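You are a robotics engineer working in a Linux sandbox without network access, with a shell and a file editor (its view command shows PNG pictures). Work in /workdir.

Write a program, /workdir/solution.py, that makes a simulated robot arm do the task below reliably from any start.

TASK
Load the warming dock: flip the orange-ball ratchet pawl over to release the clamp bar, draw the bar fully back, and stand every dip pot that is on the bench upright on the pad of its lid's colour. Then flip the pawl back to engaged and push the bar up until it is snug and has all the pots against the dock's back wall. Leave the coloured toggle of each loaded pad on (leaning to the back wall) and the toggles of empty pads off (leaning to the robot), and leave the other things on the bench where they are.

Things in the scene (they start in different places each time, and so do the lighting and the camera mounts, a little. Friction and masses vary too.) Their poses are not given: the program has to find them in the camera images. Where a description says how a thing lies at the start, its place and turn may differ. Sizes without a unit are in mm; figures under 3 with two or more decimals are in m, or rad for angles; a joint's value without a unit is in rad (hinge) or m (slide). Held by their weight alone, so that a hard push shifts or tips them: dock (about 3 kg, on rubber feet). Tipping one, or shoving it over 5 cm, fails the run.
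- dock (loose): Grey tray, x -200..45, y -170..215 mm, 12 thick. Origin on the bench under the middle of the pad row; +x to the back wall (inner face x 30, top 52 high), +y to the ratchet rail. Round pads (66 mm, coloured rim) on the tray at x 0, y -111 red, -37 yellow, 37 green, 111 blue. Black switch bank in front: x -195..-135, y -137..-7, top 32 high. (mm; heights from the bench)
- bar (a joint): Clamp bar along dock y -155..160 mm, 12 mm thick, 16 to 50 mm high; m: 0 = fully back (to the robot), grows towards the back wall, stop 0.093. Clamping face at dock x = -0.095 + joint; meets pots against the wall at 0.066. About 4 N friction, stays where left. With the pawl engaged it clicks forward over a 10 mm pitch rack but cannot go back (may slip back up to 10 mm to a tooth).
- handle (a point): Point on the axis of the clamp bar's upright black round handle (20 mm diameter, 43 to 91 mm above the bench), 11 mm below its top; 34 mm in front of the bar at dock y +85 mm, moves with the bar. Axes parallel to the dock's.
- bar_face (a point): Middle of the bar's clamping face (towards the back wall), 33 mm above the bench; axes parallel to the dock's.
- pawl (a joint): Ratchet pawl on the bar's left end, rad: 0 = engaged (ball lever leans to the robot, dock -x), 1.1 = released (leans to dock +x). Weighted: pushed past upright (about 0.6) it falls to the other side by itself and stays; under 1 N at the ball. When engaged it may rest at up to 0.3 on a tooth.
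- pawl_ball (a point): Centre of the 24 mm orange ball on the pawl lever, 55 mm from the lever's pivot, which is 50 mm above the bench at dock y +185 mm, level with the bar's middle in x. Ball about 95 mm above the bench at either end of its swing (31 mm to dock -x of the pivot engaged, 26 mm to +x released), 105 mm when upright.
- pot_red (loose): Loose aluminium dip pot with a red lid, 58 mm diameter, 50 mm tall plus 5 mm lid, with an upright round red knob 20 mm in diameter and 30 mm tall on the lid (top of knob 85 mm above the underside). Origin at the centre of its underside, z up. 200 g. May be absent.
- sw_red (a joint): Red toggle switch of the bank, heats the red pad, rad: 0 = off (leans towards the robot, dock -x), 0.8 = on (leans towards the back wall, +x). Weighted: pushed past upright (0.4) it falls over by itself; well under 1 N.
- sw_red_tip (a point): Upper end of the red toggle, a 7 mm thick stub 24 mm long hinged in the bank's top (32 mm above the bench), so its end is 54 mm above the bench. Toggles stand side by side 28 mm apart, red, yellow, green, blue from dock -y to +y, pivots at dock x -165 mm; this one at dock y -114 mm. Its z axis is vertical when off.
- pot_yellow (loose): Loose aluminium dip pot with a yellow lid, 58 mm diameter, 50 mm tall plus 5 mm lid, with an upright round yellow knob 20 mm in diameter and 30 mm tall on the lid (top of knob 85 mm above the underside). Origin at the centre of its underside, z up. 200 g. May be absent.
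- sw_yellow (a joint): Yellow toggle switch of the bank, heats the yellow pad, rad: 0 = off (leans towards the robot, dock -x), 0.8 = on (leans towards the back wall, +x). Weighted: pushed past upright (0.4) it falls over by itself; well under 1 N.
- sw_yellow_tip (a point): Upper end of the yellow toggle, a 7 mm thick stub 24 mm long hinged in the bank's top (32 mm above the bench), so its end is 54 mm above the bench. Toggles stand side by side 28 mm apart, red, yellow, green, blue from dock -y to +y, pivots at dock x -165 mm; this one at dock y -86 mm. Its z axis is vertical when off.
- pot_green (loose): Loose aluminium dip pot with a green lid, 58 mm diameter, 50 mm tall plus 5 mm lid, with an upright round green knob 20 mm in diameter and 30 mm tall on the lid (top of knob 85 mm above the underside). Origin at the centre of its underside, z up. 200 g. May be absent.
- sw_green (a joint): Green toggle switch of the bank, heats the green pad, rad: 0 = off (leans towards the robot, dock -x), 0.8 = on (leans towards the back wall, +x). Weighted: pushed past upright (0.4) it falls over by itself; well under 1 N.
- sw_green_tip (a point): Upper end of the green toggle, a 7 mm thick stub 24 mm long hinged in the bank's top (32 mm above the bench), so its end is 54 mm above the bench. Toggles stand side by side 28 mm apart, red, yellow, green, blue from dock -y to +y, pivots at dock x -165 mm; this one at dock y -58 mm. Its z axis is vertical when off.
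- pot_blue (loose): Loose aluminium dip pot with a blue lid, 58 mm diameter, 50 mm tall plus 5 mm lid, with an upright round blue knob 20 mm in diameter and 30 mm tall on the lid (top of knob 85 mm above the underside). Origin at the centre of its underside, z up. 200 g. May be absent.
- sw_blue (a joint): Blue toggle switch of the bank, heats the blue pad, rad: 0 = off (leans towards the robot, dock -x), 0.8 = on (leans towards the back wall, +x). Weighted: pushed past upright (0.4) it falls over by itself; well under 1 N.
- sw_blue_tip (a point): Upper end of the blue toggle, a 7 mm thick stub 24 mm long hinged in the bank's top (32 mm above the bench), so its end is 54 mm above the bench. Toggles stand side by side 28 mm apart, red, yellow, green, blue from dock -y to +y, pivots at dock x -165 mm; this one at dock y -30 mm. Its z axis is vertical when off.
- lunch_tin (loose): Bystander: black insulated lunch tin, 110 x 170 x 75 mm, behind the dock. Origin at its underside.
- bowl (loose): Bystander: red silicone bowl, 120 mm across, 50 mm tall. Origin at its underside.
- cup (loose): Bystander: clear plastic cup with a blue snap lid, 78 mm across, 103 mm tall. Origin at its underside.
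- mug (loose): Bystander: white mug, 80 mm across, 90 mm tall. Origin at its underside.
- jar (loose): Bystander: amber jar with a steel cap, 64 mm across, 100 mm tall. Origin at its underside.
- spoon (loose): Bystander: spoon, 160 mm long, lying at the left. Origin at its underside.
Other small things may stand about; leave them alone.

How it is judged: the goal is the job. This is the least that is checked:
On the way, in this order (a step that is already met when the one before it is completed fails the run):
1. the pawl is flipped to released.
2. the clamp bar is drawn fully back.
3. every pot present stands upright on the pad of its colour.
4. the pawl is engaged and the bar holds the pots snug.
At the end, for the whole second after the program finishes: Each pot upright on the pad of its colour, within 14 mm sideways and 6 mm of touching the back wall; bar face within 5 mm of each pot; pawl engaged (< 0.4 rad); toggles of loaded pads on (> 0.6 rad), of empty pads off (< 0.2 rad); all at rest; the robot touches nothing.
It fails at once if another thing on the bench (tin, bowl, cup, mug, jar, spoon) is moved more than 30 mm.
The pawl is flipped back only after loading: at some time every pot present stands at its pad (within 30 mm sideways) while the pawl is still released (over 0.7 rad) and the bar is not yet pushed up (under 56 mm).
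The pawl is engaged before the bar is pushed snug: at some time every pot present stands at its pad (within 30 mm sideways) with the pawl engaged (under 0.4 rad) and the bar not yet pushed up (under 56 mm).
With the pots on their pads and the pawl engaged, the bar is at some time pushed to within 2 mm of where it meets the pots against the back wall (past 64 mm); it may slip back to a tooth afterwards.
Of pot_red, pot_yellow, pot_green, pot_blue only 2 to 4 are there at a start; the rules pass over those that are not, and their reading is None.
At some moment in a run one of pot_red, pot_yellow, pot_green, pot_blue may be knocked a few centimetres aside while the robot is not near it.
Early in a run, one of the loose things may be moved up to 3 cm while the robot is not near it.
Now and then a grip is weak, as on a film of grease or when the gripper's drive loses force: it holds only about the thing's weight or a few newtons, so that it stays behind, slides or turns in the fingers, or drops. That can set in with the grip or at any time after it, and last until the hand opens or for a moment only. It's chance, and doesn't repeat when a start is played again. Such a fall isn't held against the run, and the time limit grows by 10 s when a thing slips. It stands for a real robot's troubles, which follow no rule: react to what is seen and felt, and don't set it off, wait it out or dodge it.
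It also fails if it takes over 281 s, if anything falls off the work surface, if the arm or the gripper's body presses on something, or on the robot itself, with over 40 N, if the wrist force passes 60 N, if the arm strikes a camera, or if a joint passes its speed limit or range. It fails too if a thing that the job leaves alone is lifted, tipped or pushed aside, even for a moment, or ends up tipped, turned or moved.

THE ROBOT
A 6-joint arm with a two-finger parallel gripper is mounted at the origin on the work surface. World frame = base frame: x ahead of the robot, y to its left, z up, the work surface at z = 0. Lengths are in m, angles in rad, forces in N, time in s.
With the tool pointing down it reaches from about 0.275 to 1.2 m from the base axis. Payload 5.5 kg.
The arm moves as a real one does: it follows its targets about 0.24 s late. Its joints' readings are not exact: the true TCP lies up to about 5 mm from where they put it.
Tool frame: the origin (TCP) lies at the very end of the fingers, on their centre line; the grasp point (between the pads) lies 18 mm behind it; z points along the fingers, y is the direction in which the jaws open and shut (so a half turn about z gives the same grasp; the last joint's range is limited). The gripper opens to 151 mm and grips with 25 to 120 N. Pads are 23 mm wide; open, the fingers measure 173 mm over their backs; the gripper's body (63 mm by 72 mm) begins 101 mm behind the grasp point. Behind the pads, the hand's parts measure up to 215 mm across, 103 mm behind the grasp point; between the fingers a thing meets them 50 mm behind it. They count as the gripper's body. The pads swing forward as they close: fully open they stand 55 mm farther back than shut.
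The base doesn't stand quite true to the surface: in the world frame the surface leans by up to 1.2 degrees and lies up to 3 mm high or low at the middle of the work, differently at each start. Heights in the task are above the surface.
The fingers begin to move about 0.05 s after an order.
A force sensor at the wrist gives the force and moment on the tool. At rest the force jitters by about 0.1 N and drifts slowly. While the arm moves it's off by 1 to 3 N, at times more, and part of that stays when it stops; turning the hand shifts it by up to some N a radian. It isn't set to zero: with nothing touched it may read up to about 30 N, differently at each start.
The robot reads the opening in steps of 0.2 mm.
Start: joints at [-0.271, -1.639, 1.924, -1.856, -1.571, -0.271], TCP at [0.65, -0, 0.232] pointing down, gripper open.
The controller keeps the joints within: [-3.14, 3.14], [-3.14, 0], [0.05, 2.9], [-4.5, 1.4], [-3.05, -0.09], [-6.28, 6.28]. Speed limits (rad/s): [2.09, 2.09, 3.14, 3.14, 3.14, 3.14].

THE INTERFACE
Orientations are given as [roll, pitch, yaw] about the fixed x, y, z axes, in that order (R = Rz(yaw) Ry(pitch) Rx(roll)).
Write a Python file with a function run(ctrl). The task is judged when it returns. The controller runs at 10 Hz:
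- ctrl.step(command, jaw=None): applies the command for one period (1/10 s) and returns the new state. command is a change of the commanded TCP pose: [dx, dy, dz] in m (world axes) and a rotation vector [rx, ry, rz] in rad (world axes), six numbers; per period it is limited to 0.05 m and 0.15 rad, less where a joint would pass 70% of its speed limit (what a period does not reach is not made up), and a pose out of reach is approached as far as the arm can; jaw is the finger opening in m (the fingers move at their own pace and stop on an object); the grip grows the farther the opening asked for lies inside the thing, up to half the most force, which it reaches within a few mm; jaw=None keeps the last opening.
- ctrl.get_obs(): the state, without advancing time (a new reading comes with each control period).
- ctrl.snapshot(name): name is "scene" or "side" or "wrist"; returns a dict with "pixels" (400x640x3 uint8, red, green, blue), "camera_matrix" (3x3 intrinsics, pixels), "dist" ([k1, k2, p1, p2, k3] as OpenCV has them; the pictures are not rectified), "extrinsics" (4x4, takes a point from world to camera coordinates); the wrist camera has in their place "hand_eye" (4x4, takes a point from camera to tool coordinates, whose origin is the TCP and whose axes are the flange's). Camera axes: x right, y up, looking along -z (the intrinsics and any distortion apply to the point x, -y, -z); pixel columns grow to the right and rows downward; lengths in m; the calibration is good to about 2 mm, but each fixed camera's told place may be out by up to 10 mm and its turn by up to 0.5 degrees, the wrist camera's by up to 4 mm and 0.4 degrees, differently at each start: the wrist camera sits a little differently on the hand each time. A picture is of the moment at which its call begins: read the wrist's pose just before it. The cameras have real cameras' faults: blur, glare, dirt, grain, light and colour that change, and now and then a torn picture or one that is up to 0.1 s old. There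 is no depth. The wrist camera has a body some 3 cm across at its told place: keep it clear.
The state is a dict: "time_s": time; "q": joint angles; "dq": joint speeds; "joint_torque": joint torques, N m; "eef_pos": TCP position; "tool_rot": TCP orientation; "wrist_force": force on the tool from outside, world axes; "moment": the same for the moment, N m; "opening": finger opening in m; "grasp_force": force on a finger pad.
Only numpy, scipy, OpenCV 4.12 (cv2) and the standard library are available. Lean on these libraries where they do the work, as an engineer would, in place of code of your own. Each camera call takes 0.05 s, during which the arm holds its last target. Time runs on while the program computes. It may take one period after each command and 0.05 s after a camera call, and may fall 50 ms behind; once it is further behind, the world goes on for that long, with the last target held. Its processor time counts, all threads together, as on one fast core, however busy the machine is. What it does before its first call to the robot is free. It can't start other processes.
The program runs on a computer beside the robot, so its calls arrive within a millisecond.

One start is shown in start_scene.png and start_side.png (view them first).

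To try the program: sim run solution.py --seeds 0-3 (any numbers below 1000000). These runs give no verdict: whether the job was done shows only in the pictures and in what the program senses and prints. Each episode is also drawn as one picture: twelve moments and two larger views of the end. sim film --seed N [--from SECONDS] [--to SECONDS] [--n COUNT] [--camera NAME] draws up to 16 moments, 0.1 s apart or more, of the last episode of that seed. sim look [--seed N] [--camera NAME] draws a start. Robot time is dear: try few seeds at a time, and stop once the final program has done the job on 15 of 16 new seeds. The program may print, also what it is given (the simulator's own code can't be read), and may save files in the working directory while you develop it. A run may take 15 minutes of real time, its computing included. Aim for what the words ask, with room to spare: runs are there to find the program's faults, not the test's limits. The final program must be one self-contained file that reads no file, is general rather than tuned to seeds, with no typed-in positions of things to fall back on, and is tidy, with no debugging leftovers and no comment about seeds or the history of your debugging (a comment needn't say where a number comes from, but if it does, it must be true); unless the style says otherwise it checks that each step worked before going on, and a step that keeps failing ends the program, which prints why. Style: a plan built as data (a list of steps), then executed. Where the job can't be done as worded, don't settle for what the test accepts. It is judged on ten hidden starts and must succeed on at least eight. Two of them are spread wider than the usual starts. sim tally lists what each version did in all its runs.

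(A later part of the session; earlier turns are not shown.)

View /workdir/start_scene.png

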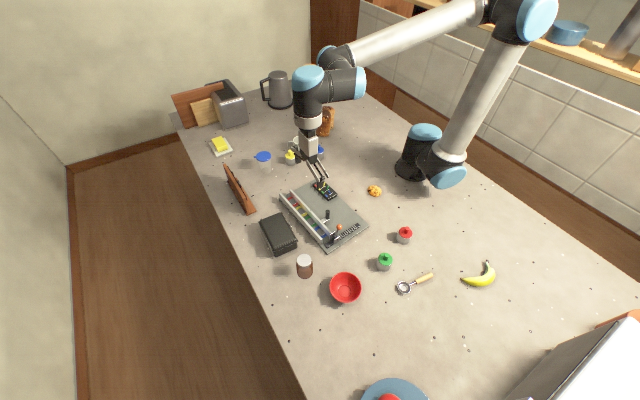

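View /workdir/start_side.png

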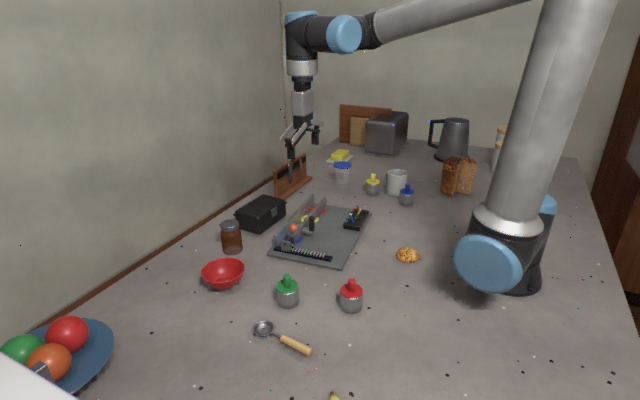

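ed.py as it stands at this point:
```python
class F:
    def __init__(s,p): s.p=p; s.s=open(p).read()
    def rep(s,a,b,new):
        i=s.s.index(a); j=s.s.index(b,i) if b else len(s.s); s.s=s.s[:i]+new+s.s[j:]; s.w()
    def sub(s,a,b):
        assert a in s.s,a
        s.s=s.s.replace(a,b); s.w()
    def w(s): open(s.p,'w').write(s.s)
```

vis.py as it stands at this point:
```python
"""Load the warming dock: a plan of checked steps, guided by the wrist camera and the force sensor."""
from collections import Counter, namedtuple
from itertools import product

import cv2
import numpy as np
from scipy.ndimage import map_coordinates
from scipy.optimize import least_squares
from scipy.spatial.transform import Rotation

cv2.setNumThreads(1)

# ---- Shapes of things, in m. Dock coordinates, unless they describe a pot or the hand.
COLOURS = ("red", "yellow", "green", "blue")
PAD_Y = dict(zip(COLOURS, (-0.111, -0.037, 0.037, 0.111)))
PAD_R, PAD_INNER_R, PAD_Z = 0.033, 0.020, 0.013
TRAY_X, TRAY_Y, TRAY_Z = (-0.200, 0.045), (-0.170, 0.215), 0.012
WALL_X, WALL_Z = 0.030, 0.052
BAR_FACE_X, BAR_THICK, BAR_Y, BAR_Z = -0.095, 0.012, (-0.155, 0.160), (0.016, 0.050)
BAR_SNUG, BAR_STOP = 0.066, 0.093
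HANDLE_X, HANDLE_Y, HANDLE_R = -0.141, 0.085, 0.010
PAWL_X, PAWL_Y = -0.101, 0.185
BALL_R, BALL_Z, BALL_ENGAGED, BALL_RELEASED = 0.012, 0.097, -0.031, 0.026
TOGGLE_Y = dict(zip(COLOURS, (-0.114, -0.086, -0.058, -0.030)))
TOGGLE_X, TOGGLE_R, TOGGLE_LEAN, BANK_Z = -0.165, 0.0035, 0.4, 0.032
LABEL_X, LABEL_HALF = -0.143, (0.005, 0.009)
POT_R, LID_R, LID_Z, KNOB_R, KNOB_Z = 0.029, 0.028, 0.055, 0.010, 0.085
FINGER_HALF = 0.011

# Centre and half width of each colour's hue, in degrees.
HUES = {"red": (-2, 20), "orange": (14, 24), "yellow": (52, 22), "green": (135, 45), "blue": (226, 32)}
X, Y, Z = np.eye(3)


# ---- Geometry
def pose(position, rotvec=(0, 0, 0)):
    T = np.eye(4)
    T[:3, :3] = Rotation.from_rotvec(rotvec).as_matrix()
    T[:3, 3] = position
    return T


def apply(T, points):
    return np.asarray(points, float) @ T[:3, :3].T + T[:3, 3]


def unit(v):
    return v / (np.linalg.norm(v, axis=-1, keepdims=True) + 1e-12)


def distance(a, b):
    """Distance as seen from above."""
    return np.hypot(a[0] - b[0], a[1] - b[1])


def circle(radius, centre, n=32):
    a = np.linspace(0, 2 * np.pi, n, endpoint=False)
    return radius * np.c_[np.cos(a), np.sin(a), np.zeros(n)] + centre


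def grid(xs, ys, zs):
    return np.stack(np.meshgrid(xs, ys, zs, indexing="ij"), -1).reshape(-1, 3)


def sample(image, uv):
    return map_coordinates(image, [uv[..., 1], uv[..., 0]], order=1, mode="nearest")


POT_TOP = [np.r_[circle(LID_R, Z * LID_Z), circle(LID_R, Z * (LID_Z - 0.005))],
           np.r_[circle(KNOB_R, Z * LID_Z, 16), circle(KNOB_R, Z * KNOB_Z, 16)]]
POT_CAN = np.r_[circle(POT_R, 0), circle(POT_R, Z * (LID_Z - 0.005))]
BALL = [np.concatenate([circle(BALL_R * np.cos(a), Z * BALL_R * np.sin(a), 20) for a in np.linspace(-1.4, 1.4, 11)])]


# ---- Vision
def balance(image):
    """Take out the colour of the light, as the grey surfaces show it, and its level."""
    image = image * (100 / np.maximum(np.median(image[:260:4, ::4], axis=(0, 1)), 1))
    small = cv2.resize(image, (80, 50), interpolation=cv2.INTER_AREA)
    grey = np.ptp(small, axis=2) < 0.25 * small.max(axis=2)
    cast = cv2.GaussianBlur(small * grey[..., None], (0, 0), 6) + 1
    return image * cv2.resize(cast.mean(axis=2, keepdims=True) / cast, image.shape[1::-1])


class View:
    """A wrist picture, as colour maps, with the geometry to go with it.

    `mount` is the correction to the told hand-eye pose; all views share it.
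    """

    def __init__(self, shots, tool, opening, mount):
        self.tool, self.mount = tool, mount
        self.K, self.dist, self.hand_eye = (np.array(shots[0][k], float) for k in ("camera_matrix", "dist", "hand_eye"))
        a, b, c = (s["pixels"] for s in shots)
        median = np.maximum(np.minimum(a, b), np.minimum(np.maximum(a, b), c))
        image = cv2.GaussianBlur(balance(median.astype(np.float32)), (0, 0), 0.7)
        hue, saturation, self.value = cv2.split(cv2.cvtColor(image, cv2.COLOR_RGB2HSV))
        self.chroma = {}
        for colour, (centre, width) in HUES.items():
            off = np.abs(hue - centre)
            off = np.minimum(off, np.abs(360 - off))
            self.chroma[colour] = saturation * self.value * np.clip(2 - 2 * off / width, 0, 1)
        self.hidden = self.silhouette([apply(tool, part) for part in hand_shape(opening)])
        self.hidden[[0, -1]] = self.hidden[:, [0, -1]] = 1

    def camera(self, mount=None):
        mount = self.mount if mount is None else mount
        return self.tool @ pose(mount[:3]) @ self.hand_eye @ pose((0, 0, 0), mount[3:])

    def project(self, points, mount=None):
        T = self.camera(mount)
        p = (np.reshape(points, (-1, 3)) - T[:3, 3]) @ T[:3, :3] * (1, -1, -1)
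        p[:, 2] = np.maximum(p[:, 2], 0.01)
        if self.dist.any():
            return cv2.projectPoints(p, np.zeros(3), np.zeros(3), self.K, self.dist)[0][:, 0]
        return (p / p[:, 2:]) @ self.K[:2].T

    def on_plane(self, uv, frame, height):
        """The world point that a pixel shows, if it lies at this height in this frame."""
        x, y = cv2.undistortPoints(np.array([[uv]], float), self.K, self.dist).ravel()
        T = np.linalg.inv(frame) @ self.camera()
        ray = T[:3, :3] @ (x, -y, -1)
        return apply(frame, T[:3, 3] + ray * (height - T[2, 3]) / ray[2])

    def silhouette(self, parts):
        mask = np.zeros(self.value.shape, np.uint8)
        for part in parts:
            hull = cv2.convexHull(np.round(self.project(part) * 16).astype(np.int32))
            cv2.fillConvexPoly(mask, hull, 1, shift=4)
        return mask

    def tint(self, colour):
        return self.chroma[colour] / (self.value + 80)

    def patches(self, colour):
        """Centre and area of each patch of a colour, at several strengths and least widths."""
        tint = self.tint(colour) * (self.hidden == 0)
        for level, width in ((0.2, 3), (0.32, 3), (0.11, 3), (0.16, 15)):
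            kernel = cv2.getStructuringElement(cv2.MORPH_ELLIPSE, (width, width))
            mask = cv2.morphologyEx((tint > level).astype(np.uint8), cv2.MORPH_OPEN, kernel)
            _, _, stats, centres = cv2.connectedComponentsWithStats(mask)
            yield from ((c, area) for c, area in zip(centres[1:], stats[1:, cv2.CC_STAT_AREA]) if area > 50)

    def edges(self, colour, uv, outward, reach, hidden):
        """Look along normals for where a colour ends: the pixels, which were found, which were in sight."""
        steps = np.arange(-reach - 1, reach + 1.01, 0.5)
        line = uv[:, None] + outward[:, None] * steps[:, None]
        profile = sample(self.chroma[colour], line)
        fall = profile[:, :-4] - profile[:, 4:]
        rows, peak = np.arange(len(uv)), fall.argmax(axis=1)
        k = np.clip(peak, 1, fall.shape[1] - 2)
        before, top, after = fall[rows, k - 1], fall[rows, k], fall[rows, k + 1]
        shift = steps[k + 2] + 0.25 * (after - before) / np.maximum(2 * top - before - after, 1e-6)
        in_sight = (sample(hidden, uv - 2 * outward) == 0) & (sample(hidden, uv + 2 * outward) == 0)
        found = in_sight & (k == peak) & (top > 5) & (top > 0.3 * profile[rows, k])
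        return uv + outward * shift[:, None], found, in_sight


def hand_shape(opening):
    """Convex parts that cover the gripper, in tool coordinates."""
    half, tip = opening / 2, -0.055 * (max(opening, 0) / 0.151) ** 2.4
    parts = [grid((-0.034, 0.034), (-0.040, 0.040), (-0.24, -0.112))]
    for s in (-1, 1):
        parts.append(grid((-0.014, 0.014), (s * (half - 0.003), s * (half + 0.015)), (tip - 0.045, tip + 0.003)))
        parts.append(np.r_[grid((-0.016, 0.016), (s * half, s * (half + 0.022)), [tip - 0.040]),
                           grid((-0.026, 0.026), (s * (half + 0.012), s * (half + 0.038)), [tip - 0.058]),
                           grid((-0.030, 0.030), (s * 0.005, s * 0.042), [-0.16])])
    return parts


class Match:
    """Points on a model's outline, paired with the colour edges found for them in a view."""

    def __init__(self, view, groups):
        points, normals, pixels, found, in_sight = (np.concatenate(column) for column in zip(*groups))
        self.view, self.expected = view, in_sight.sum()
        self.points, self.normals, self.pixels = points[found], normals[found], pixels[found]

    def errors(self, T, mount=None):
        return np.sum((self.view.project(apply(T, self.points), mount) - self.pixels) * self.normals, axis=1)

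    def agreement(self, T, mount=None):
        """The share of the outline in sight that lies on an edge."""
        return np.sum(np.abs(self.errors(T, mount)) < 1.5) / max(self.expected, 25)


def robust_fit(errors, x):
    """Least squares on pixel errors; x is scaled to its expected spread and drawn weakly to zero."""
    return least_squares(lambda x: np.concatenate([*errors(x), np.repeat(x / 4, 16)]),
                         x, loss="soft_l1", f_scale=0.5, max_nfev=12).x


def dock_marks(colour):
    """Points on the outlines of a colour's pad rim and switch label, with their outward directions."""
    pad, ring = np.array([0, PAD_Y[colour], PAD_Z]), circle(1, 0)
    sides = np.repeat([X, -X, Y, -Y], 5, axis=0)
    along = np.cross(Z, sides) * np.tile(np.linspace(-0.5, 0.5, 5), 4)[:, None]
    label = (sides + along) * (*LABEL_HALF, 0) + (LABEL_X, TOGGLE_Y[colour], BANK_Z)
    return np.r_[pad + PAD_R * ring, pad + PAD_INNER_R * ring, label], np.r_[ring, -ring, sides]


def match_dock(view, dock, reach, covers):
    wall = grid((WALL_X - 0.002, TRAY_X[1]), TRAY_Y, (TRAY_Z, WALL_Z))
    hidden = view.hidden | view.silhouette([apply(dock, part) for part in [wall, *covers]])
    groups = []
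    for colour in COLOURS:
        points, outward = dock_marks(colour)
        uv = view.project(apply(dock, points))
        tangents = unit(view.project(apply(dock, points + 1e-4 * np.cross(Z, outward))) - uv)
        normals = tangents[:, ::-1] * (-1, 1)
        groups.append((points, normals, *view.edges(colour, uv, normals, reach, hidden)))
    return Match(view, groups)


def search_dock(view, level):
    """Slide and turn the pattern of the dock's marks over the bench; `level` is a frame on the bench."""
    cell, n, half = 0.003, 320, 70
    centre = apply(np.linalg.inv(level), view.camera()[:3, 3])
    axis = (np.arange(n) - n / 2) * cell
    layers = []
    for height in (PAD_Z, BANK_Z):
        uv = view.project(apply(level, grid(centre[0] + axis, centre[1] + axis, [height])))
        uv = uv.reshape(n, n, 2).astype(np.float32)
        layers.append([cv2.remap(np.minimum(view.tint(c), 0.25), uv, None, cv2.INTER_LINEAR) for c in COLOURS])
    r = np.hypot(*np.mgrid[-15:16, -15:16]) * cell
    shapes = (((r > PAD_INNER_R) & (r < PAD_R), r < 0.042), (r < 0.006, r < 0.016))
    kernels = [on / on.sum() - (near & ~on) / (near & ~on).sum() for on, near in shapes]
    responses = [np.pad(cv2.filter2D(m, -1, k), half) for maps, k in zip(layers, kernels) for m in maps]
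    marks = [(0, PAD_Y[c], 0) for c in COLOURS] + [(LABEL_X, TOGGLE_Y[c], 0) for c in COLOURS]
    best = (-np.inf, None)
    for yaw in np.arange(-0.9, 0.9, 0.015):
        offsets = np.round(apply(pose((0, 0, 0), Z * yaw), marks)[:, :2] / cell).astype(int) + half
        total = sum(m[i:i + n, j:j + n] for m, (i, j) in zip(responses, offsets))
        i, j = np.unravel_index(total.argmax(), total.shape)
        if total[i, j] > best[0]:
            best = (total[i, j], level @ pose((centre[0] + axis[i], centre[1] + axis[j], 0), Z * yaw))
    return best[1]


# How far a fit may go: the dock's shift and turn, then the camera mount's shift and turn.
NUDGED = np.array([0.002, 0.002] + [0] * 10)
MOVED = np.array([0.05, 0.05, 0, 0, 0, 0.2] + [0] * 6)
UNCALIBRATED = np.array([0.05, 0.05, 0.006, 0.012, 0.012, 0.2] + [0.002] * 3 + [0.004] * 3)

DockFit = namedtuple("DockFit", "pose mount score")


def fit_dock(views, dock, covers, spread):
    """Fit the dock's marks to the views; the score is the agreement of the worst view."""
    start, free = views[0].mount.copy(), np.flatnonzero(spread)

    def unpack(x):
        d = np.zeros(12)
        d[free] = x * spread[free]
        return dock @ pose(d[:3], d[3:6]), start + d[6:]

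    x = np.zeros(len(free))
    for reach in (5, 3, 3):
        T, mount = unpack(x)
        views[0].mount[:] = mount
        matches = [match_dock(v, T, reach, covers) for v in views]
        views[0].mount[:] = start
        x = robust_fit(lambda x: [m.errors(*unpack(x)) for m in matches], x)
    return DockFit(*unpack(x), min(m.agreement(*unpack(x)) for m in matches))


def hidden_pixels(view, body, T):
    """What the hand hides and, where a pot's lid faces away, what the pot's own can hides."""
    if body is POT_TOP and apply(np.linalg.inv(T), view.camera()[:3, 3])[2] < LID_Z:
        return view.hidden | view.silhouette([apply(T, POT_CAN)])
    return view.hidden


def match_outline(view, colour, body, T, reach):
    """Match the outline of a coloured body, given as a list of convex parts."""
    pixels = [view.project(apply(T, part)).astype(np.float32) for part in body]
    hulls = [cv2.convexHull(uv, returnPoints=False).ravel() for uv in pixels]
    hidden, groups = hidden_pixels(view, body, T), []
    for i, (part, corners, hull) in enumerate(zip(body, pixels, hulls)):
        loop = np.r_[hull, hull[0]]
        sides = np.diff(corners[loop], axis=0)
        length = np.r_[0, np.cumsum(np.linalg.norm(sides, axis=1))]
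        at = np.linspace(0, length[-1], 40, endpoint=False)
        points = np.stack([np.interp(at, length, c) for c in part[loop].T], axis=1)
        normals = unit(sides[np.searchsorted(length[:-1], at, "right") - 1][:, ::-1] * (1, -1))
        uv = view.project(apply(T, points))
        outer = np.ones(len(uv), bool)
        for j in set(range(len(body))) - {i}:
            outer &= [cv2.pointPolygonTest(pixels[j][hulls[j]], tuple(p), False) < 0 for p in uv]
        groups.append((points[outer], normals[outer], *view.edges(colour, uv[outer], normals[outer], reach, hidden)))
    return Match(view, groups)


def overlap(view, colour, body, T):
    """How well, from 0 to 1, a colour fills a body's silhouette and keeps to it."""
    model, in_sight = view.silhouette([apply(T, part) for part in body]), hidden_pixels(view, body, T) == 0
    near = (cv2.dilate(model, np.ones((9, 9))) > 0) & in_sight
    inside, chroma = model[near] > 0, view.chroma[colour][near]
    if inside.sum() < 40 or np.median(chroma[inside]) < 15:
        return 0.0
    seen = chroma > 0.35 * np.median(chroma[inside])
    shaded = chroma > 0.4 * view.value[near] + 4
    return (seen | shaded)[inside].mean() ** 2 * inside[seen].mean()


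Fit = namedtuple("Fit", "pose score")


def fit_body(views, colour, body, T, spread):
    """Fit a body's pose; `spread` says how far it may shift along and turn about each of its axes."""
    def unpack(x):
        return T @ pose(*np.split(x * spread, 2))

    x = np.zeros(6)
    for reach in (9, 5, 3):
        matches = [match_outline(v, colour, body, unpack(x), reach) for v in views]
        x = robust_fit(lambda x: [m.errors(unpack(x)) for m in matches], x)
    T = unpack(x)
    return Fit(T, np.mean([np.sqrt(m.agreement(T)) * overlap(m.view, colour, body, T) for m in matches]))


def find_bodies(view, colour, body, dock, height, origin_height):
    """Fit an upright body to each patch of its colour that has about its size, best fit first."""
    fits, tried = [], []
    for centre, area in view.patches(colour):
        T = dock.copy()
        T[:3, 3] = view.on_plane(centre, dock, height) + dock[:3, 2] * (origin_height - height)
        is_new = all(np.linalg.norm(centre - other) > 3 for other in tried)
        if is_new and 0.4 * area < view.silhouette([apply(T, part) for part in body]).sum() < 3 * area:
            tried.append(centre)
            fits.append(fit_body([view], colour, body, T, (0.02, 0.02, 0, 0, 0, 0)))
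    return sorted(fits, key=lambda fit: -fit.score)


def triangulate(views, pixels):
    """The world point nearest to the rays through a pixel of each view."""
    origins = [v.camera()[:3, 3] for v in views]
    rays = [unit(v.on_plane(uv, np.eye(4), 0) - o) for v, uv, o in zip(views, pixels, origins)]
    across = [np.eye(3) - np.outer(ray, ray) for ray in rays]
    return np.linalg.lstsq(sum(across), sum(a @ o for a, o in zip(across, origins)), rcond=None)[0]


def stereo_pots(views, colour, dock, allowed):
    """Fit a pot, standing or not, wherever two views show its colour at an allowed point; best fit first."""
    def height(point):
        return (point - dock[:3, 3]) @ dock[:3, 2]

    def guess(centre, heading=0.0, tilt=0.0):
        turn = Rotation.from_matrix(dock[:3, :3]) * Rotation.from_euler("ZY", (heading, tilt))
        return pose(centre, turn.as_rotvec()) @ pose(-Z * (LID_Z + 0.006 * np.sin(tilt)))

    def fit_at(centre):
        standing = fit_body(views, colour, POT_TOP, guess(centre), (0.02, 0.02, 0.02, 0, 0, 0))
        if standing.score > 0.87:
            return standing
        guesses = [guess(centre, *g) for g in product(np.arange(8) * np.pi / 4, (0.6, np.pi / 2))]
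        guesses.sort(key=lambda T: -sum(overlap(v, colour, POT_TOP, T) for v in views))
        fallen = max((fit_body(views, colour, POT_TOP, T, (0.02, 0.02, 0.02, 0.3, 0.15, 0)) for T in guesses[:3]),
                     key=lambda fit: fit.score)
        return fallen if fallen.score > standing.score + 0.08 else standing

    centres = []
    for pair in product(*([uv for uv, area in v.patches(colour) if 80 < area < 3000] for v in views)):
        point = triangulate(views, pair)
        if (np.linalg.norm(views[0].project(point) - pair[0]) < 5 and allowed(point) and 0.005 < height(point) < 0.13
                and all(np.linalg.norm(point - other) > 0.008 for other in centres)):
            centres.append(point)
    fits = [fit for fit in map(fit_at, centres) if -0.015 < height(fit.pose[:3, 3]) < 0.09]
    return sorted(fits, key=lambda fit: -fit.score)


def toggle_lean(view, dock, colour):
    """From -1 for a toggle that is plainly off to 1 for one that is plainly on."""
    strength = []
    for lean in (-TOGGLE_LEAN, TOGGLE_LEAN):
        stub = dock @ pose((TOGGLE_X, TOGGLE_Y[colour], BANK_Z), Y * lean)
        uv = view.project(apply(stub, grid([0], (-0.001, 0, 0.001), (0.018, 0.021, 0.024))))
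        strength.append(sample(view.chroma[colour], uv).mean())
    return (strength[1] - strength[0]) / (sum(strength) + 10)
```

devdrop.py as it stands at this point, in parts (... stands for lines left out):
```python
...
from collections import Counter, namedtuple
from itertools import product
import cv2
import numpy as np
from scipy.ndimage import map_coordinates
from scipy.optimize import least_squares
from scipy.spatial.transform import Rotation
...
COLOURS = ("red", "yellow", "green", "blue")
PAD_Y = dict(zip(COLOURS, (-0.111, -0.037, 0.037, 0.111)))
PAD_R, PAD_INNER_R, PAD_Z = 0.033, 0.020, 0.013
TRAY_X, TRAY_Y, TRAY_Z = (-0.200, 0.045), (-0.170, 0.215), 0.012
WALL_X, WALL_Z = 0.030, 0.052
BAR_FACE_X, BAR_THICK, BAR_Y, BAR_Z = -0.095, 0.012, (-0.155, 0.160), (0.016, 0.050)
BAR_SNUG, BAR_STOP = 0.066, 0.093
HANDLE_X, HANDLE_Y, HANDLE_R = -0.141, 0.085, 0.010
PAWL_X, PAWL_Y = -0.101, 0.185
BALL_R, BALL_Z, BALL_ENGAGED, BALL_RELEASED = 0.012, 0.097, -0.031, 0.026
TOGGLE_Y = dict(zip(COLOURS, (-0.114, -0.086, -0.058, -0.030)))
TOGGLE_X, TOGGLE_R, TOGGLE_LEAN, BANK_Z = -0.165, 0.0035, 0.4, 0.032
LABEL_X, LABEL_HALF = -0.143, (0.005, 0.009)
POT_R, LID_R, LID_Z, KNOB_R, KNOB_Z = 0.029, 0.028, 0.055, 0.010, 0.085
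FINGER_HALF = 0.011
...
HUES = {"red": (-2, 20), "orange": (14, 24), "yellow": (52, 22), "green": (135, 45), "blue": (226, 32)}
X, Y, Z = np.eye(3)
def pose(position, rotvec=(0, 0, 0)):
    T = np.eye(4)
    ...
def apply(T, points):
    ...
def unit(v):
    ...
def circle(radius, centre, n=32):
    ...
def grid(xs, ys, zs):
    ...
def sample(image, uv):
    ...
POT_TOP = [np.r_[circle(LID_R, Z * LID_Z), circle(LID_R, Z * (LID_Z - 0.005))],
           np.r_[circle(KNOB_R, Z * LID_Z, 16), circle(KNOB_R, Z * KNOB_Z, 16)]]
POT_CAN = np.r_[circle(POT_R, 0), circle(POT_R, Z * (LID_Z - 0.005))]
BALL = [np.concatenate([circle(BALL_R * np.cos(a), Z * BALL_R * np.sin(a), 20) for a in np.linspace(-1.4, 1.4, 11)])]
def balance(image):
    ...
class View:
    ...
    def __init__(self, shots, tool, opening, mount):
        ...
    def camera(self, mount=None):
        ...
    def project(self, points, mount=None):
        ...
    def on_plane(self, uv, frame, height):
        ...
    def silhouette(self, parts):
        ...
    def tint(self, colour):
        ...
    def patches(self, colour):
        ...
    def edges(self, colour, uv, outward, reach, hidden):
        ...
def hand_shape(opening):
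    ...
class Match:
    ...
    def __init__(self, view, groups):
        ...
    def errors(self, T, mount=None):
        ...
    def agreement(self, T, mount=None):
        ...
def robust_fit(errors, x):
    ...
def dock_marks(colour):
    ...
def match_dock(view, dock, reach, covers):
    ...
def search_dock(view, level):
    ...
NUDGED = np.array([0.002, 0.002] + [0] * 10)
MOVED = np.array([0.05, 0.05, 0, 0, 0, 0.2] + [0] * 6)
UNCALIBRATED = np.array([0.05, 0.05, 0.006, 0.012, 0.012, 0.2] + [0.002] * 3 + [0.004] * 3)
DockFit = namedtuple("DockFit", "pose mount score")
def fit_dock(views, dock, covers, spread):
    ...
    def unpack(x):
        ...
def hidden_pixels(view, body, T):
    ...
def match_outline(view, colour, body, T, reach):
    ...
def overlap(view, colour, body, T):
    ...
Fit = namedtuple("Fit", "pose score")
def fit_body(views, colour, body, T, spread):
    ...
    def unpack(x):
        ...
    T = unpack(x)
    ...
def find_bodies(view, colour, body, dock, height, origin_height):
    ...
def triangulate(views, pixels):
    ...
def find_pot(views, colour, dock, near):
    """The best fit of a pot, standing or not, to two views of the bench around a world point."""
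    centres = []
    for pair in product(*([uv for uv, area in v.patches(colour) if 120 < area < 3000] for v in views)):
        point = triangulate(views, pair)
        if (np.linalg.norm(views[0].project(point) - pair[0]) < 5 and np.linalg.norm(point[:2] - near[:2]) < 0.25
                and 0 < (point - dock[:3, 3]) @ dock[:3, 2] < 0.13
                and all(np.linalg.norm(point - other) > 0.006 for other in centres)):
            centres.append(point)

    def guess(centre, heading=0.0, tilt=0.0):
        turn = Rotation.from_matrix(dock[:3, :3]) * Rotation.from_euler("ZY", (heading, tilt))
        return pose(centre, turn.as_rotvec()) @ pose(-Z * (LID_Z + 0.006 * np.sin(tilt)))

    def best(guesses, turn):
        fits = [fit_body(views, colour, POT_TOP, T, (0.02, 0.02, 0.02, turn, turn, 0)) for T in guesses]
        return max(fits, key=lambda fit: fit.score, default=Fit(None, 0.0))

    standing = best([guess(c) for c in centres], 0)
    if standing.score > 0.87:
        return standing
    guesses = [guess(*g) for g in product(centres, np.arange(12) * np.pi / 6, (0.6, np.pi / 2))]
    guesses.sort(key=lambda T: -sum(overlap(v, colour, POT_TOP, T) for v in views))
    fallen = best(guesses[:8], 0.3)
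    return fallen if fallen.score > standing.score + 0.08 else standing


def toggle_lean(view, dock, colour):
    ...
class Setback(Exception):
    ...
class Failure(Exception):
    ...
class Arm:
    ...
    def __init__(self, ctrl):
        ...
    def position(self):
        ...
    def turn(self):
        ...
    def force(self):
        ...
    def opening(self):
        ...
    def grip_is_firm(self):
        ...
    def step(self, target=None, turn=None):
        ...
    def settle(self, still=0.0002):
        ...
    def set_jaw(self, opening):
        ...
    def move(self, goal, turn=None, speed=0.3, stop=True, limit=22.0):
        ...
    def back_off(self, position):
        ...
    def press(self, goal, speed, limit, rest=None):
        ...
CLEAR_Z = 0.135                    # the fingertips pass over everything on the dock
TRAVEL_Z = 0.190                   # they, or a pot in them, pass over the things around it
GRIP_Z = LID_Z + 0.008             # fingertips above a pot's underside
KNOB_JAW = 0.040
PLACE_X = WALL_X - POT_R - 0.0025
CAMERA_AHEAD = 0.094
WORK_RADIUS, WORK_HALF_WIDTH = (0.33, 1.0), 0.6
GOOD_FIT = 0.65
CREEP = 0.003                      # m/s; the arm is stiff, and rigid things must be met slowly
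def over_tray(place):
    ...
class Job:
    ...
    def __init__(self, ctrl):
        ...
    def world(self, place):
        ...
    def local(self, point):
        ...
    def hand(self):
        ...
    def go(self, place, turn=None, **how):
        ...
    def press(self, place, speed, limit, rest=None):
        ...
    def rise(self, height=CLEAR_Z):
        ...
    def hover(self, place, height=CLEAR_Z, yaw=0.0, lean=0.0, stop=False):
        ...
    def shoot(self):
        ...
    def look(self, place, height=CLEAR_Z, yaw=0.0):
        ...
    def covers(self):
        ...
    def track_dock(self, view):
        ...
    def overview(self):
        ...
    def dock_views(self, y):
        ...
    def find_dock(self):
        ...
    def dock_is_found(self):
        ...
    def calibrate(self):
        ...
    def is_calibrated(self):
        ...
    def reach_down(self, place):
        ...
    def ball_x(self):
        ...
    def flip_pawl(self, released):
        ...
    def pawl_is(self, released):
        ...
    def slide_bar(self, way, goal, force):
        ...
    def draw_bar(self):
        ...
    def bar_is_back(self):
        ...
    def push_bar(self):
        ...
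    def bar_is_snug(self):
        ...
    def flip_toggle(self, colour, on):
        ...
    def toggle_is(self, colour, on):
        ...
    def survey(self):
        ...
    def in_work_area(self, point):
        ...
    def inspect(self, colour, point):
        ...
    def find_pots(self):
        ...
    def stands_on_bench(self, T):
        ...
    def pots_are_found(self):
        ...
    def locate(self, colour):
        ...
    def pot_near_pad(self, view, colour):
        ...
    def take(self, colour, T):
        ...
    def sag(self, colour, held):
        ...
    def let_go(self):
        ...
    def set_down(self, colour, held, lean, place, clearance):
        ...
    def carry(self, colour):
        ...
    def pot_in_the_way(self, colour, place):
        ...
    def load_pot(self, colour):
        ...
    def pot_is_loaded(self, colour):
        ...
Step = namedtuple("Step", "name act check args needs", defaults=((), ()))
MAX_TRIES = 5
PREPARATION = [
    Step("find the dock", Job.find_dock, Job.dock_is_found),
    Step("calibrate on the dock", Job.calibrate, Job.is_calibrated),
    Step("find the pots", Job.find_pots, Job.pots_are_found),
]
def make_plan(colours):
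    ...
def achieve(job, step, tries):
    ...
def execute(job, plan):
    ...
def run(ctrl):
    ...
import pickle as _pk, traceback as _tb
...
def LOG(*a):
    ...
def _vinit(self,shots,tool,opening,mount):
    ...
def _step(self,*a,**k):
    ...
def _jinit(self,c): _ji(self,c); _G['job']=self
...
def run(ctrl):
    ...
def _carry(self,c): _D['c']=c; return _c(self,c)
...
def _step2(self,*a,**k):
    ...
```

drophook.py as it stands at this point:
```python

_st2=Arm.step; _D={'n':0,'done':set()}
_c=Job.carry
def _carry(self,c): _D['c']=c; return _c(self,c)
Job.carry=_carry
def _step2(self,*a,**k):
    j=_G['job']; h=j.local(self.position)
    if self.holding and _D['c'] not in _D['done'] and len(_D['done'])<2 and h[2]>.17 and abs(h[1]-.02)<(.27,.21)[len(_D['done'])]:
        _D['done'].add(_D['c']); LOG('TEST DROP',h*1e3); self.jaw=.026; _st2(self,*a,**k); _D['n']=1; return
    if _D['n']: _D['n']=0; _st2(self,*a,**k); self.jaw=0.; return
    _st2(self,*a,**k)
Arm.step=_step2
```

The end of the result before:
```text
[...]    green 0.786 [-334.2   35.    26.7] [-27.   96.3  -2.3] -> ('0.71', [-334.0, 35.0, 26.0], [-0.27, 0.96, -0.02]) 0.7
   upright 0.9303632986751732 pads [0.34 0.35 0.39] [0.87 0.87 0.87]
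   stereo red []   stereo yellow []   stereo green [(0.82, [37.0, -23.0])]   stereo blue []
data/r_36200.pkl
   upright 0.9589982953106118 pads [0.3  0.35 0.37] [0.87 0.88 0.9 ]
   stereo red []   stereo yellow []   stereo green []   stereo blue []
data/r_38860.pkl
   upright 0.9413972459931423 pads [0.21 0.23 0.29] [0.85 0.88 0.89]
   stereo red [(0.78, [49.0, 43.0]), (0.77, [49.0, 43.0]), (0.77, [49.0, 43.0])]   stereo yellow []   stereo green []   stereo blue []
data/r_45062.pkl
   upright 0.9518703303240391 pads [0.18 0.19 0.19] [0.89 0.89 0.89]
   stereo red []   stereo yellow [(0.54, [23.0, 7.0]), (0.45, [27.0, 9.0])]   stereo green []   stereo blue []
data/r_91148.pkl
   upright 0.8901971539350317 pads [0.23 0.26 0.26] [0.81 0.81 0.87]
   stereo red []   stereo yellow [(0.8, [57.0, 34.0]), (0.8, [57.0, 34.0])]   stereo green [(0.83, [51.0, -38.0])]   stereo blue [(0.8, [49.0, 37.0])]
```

```bash
cd /workdir; python3 - <<'E'
from ed import F
v=F('vis.py')
v.sub("        self.chroma = {}\n","        self.any_chroma, self.chroma = saturation * self.value, {}\n")
v.sub("saturation * self.value * np.clip","self.any_chroma * np.clip")
v.sub("np.median(chroma[inside]) < 15:","np.median(chroma[inside]) < max(15, 0.6 * np.median(view.any_chroma[near][inside])):")
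v.sub("np.arange(8) * np.pi / 4","np.arange(12) * np.pi / 6"); v.sub("guesses[:3]","guesses[:4]")
h=F('drophook.py'); h.sub("len(_D['done'])<2","len(_D['done'])<1"); h.sub("(.27,.21)[len(_D['done'])]","(.27,.23,.33)[len(j.pots)%3]")
E
OMP_NUM_THREADS=1 python3 t4.py | grep -E "stereo|upright|green 0.68"; cat vis.py rest.py devtail.py drophook.py > devdrop.py; time sim run devdrop.py --seeds 3,5,7,13 | grep -vE "dock 0|s: (find|cal|rel|draw|switch|engage|push)|^ +[0-9.]+ (red|green|blue|yellow) \["
```

```text
   upright 0.8966803861965578 pads [0.22 0.31 0.35] [0.84 0.86 0.9 ]
   stereo red []   stereo yellow []   stereo green [(0.6, [55.0, 42.0])]   stereo blue []
   upright 0.8700514357693736 pads [0.19 0.19 0.19] [0.88 0.88 0.92]
   stereo red []   stereo yellow []   stereo green [(0.73, [53.0, 32.0])]   stereo blue [(0.74, [61.0, -24.0])]
   green 0.68 [-349.3   31.1   38.5] [-26.6  95.3 -14.6] -> ('0.10', [-416.0, 127.0, 54.0], [0.84, -0.44, -0.33]) 0.5
   upright 0.9303632986751732 pads [0.34 0.35 0.39] [0.87 0.87 0.87]
   stereo red []   stereo yellow []   stereo green [(0.82, [37.0, -23.0])]   stereo blue []
   upright 0.9589982953106118 pads [0.3  0.35 0.37] [0.87 0.88 0.9 ]
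   stereo red []   stereo yellow []   stereo green []   stereo blue []
   upright 0.9413972459931423 pads [0.21 0.23 0.29] [0.85 0.88 0.89]
   stereo red [(0.78, [49.0, 43.0]), (0.77, [49.0, 43.0]), (0.77, [49.0, 43.0])]   stereo yellow []   stereo green []   stereo blue []
   upright 0.9518703303240391 pads [0.18 0.19 0.19] [0.89 0.89 0.89]
   stereo red []   stereo yellow []   stereo green []   stereo blue []
   upright 0.8901971539350317 pads [0.23 0.26 0.26] [0.81 0.81 0.87]
   stereo red []   stereo yellow [(0.8, [57.0, 34.0]), (0.8, [57.0, 34.0])]   stereo green [(0.83, [51.0, -38.0])]   stereo blue [(0.8, [49.0, 37.0])]
seed 3: ran (132.65 s, 6.15 s of it while the program computed)
  peaks (forces smoothed over 0.04 s; joint_speed as a share of its limit): {'wrist_N': 18.85, 'joint_speed': 0.5}
  printed:
    key 32966
      13.8 cal 0.903 [682.5 -98.6  -3.3] [ 0.7 -1.   1.1] [-0.2 -1.7 -0.4  0.1 -4.2  1.4]
      20.5 touch 0.218
      50.6 bar -0.605
      52.8 s: load the yellow pot
      57.4 inspect yellow 0.929 [-120.8  376.3   -1.7] [  0.  -0. 100.]
      60.7 grip 15.4 61.9 [-1.  -0.3 63.6]
      61.8 sag 0.0762 0.432 60.8
      63.0 TEST DROP [-112.8  347.5  189. ]
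      63.4 s: setback: the pot is not in the fingers
      65.0 s: load the yellow pot
      74.1 inspect yellow 0.926 [-110.8  312.    -1.1] [  0.  -0. 100.]
      77.4 grip 15.4 62.2 [-1.  -0.4 63.6]
      78.5 sag 0.0281 0.467 60.9
      83.4 sag -0.484 0.412 60.9
      86.0 landed 1.22
      88.7 s: load the green pot
      92.9 inspect green 0.95 [-338.9  -51.5    2. ] [  0.  -0. 100.]
      96.5 grip 15.6 61.2 [-0.3 -0.7 63.5]
     100.7 pot yellow 0.781 [-1.9  0.7]
     102.3 sag 0.0293 0.478 60.7
     105.1 landed 0.387
     121.9 bar 65.1
    Done: loaded yellow, green
    wall 238
    toggle yellow 0.907 | toggle green 0.856 | toggle blue -0.562 | pot yellow 0.919 [0.9 0.2] | pot green 0.88 [1.  1.1] | ball -61.2 187 0.833 | toggle red -0.886
seed 5: ran (167.94 s, 8.74 s of it while the program computed)
  peaks (forces smoothed over 0.04 s; joint_speed as a share of its limit): {'wrist_N': 20.4, 'joint_speed': 0.5}
  printed:
    key 15776
      13.9 cal 0.876 [679.9  51.6  -5.6] [ 1.3  0.2 -1.9] [-2.4 -2.7 -0.6 -1.6 -3.5  7.8]
      19.3 touch 4.1
      36.2 inspect red 0
      54.3 bar -0.0968
      56.5 s: load the yellow pot
      61.0 inspect yellow 0.951 [ -48.3 -282.6    4.2] [  0.  -0. 100.]
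      64.3 grip 15.3 61.3 [-0.2  0.  63.5]
      66.2 TEST DROP [ -47.7 -283.   172.3]
      66.6 s: setback: the pot is not in the fingers
      68.5 s: load the yellow pot
      78.7 inspect yellow 0.923 [ -47.5 -228.6   32.7] [  1.7 100.   -2.3]
      88.9 grip 14.8 61.6 [-67.9  -0.3  25.2]
     101.1 landed -3.1
     106.3 s: load the yellow pot
     110.3 inspect yellow 0.856 [-15.  -39.   13.8] [  0.  -0. 100.]
     113.7 grip 15.4 61.6 [-1.2  0.  63.6]
     114.7 sag -0.353 0.406 60.7
     118.1 sag -0.782 0.474 60.7
     120.7 landed 1.43
     123.4 s: load the blue pot
     127.9 inspect blue 0.961 [-158.5 -359.9    5. ] [  0.  -0. 100.]
     131.2 grip 15.4 61.2 [-0.1 -0.7 63.5]
     140.2 landed 1.63
     157.1 bar 65.3
    Done: loaded yellow, blue
    wall 301
    toggle yellow 0.916 | toggle green -0.88 | toggle blue 0.91 | pot yellow 0.902 [1.5 0.1] | pot blue 0.875 [2.  1.4] | ball -60.5 188 0.859 | toggle red -0.931
seed 7: ran (204.52 s, 5.37 s of it while the program computed)
  peaks (forces smoothed over 0.04 s; joint_speed as a share of its limit): {'wrist_N': 20.82, 'joint_speed': 0.52}
  printed:
    key 19534
      13.5 cal 0.956 [641.8  -5.6  -0.7] [ 1.2 -0.8 -2.8] [-0.1  0.1 -0.1  2.3  0.1 -0.2]
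      19.5 touch 2.31
      49.6 bar -0.0707
      51.8 s: load the red pot
      56.2 inspect red 0.964 [-110.4 -361.2    4.1] [ -0.  -0. 100.]
      59.6 grip 15.3 61.5 [-0.6 -1.  63.5]
      60.6 sag -0.324 0.681 43.7
      62.2 TEST DROP [ -57.8 -231.7  189.8]
      62.6 s: setback: the pot is not in the fingers
      64.4 s: load the red pot
      72.7 inspect red 0.843 [ -33.5 -217.2   39.8] [  3.2 -99.6  -8.7]
      82.8 grip 14.5 62.4 [-76.3  -1.5   6.7]
      95.4 landed -4.11
     100.6 s: load the red pot
     104.9 inspect red 0.834 [ -37.5 -109.5   14.4] [ -0.  -0. 100.]
     108.1 grip 15.3 61.6 [-0.9 -0.9 63.6]
     115.3 landed 1.79
     118.1 s: load the green pot
     122.2 inspect green 0.936 [-148.4  329.9   -0.2] [ -0.  -0. 100.]
     125.6 grip 15.4 61.9 [ 0.4 -0.1 63.6]
     128.2 s: setback: the grip on the pot is weak
     130.3 s: load the green pot
     134.5 inspect green 0.947 [-148.7  330.4   -0. ] [ -0.  -0. 100.]
     137.8 grip 15.3 61.9 [ 0.3  0.1 63.6]
     146.3 landed 0.647
     149.1 pot green 0.793 [-1.   1.2]
     148.9 s: load the blue pot
     152.8 inspect blue 0.97 [ -99.3 -239.8    3. ] [ -0.  -0. 100.]
     156.2 grip 15.4 61 [-0.8 -0.1 63.5]
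     160.5 pot green 0.6 [-1.8  0.3]
     165.0 landed 0.0738
     167.9 pot green 0.793 [-1.1  0.8]
     181.6 bar 65.9
    Done: loaded red, green, blue
    wall 365
seed 13: ran (189.97 s, 6.38 s of it while the program computed)
  peaks (forces smoothed over 0.04 s; joint_speed as a share of its limit): {'wrist_N': 22.54, 'joint_speed': 0.5}
  printed:
    key 17882
      13.7 cal 0.85 [716.6 -79.2  -3.1] [ 0.7  0.7 -2.5] [-0.4 -3.  -0.3 -2.5  1.1  4.9]
      20.5 touch -0.169
      51.0 bar -0.53
      53.2 s: load the yellow pot
      57.6 inspect yellow 0.945 [-107.6  401.4   -0.6] [  0.  -0. 100.]
      60.9 grip 15.3 61.9 [-1.  -0.2 63.6]
      63.4 TEST DROP [-95.1 347.6 189.5]
      63.8 s: setback: the pot is not in the fingers
      65.5 s: load the yellow pot
      74.2 inspect yellow 0.89 [-71.9 261.3  28.5] [ 5.5 99.8 -2.2]
      84.4 grip 14.8 61.9 [-68.4  -0.1  24.5]
      96.6 landed -2.54
     101.8 s: load the yellow pot
     105.8 inspect yellow 0.799 [-16.7 -38.4  13.5] [  0.  -0. 100.]
     109.0 grip 15.4 61.4 [-1.1  0.4 63.6]
     116.2 landed 1.05
     118.9 s: load the green pot
     123.4 inspect green 0.964 [-340.8 -278.4    4.1] [  0.  -0. 100.]
     126.8 grip 15.6 61 [-0.5 -0.5 63.4]
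     130.8 s: setback: the grip on the pot is weak
     133.0 s: load the green pot
     137.5 inspect green 0.963 [-340.6 -279.2    4.2] [  0.  -0. 100.]
     140.8 grip 15.6 61.2 [-0.5 -0.5 63.5]
     147.1 sag -0.659 0.444 60.8
     149.8 landed 0.714
     166.5 bar 65.2
    Done: loaded yellow, green
    wall 342
    toggle blue 0.764 | dock 1 1 [0.  0.1] [0. 0.] | toggle blue -0.619 | pot yellow 0.94 [0.9 0.4] | pot green 0.885 [1.1 1.4] | ball -61.5 188 0.855 | toggle red -0.92 | toggle yellow 0.897 | toggle green 0.821
seed 3 drawn, picture: /workdir/pics/film_23_3.png
seed 5 drawn, picture: /workdir/pics/film_23_5.png
seed 7 drawn, picture: /workdir/pics/film_23_7.png
seed 13 drawn, picture: /workdir/pics/film_23_13.png
4 run

real	6m11.365s
user	0m0.040s
sys	0m0.011s
```

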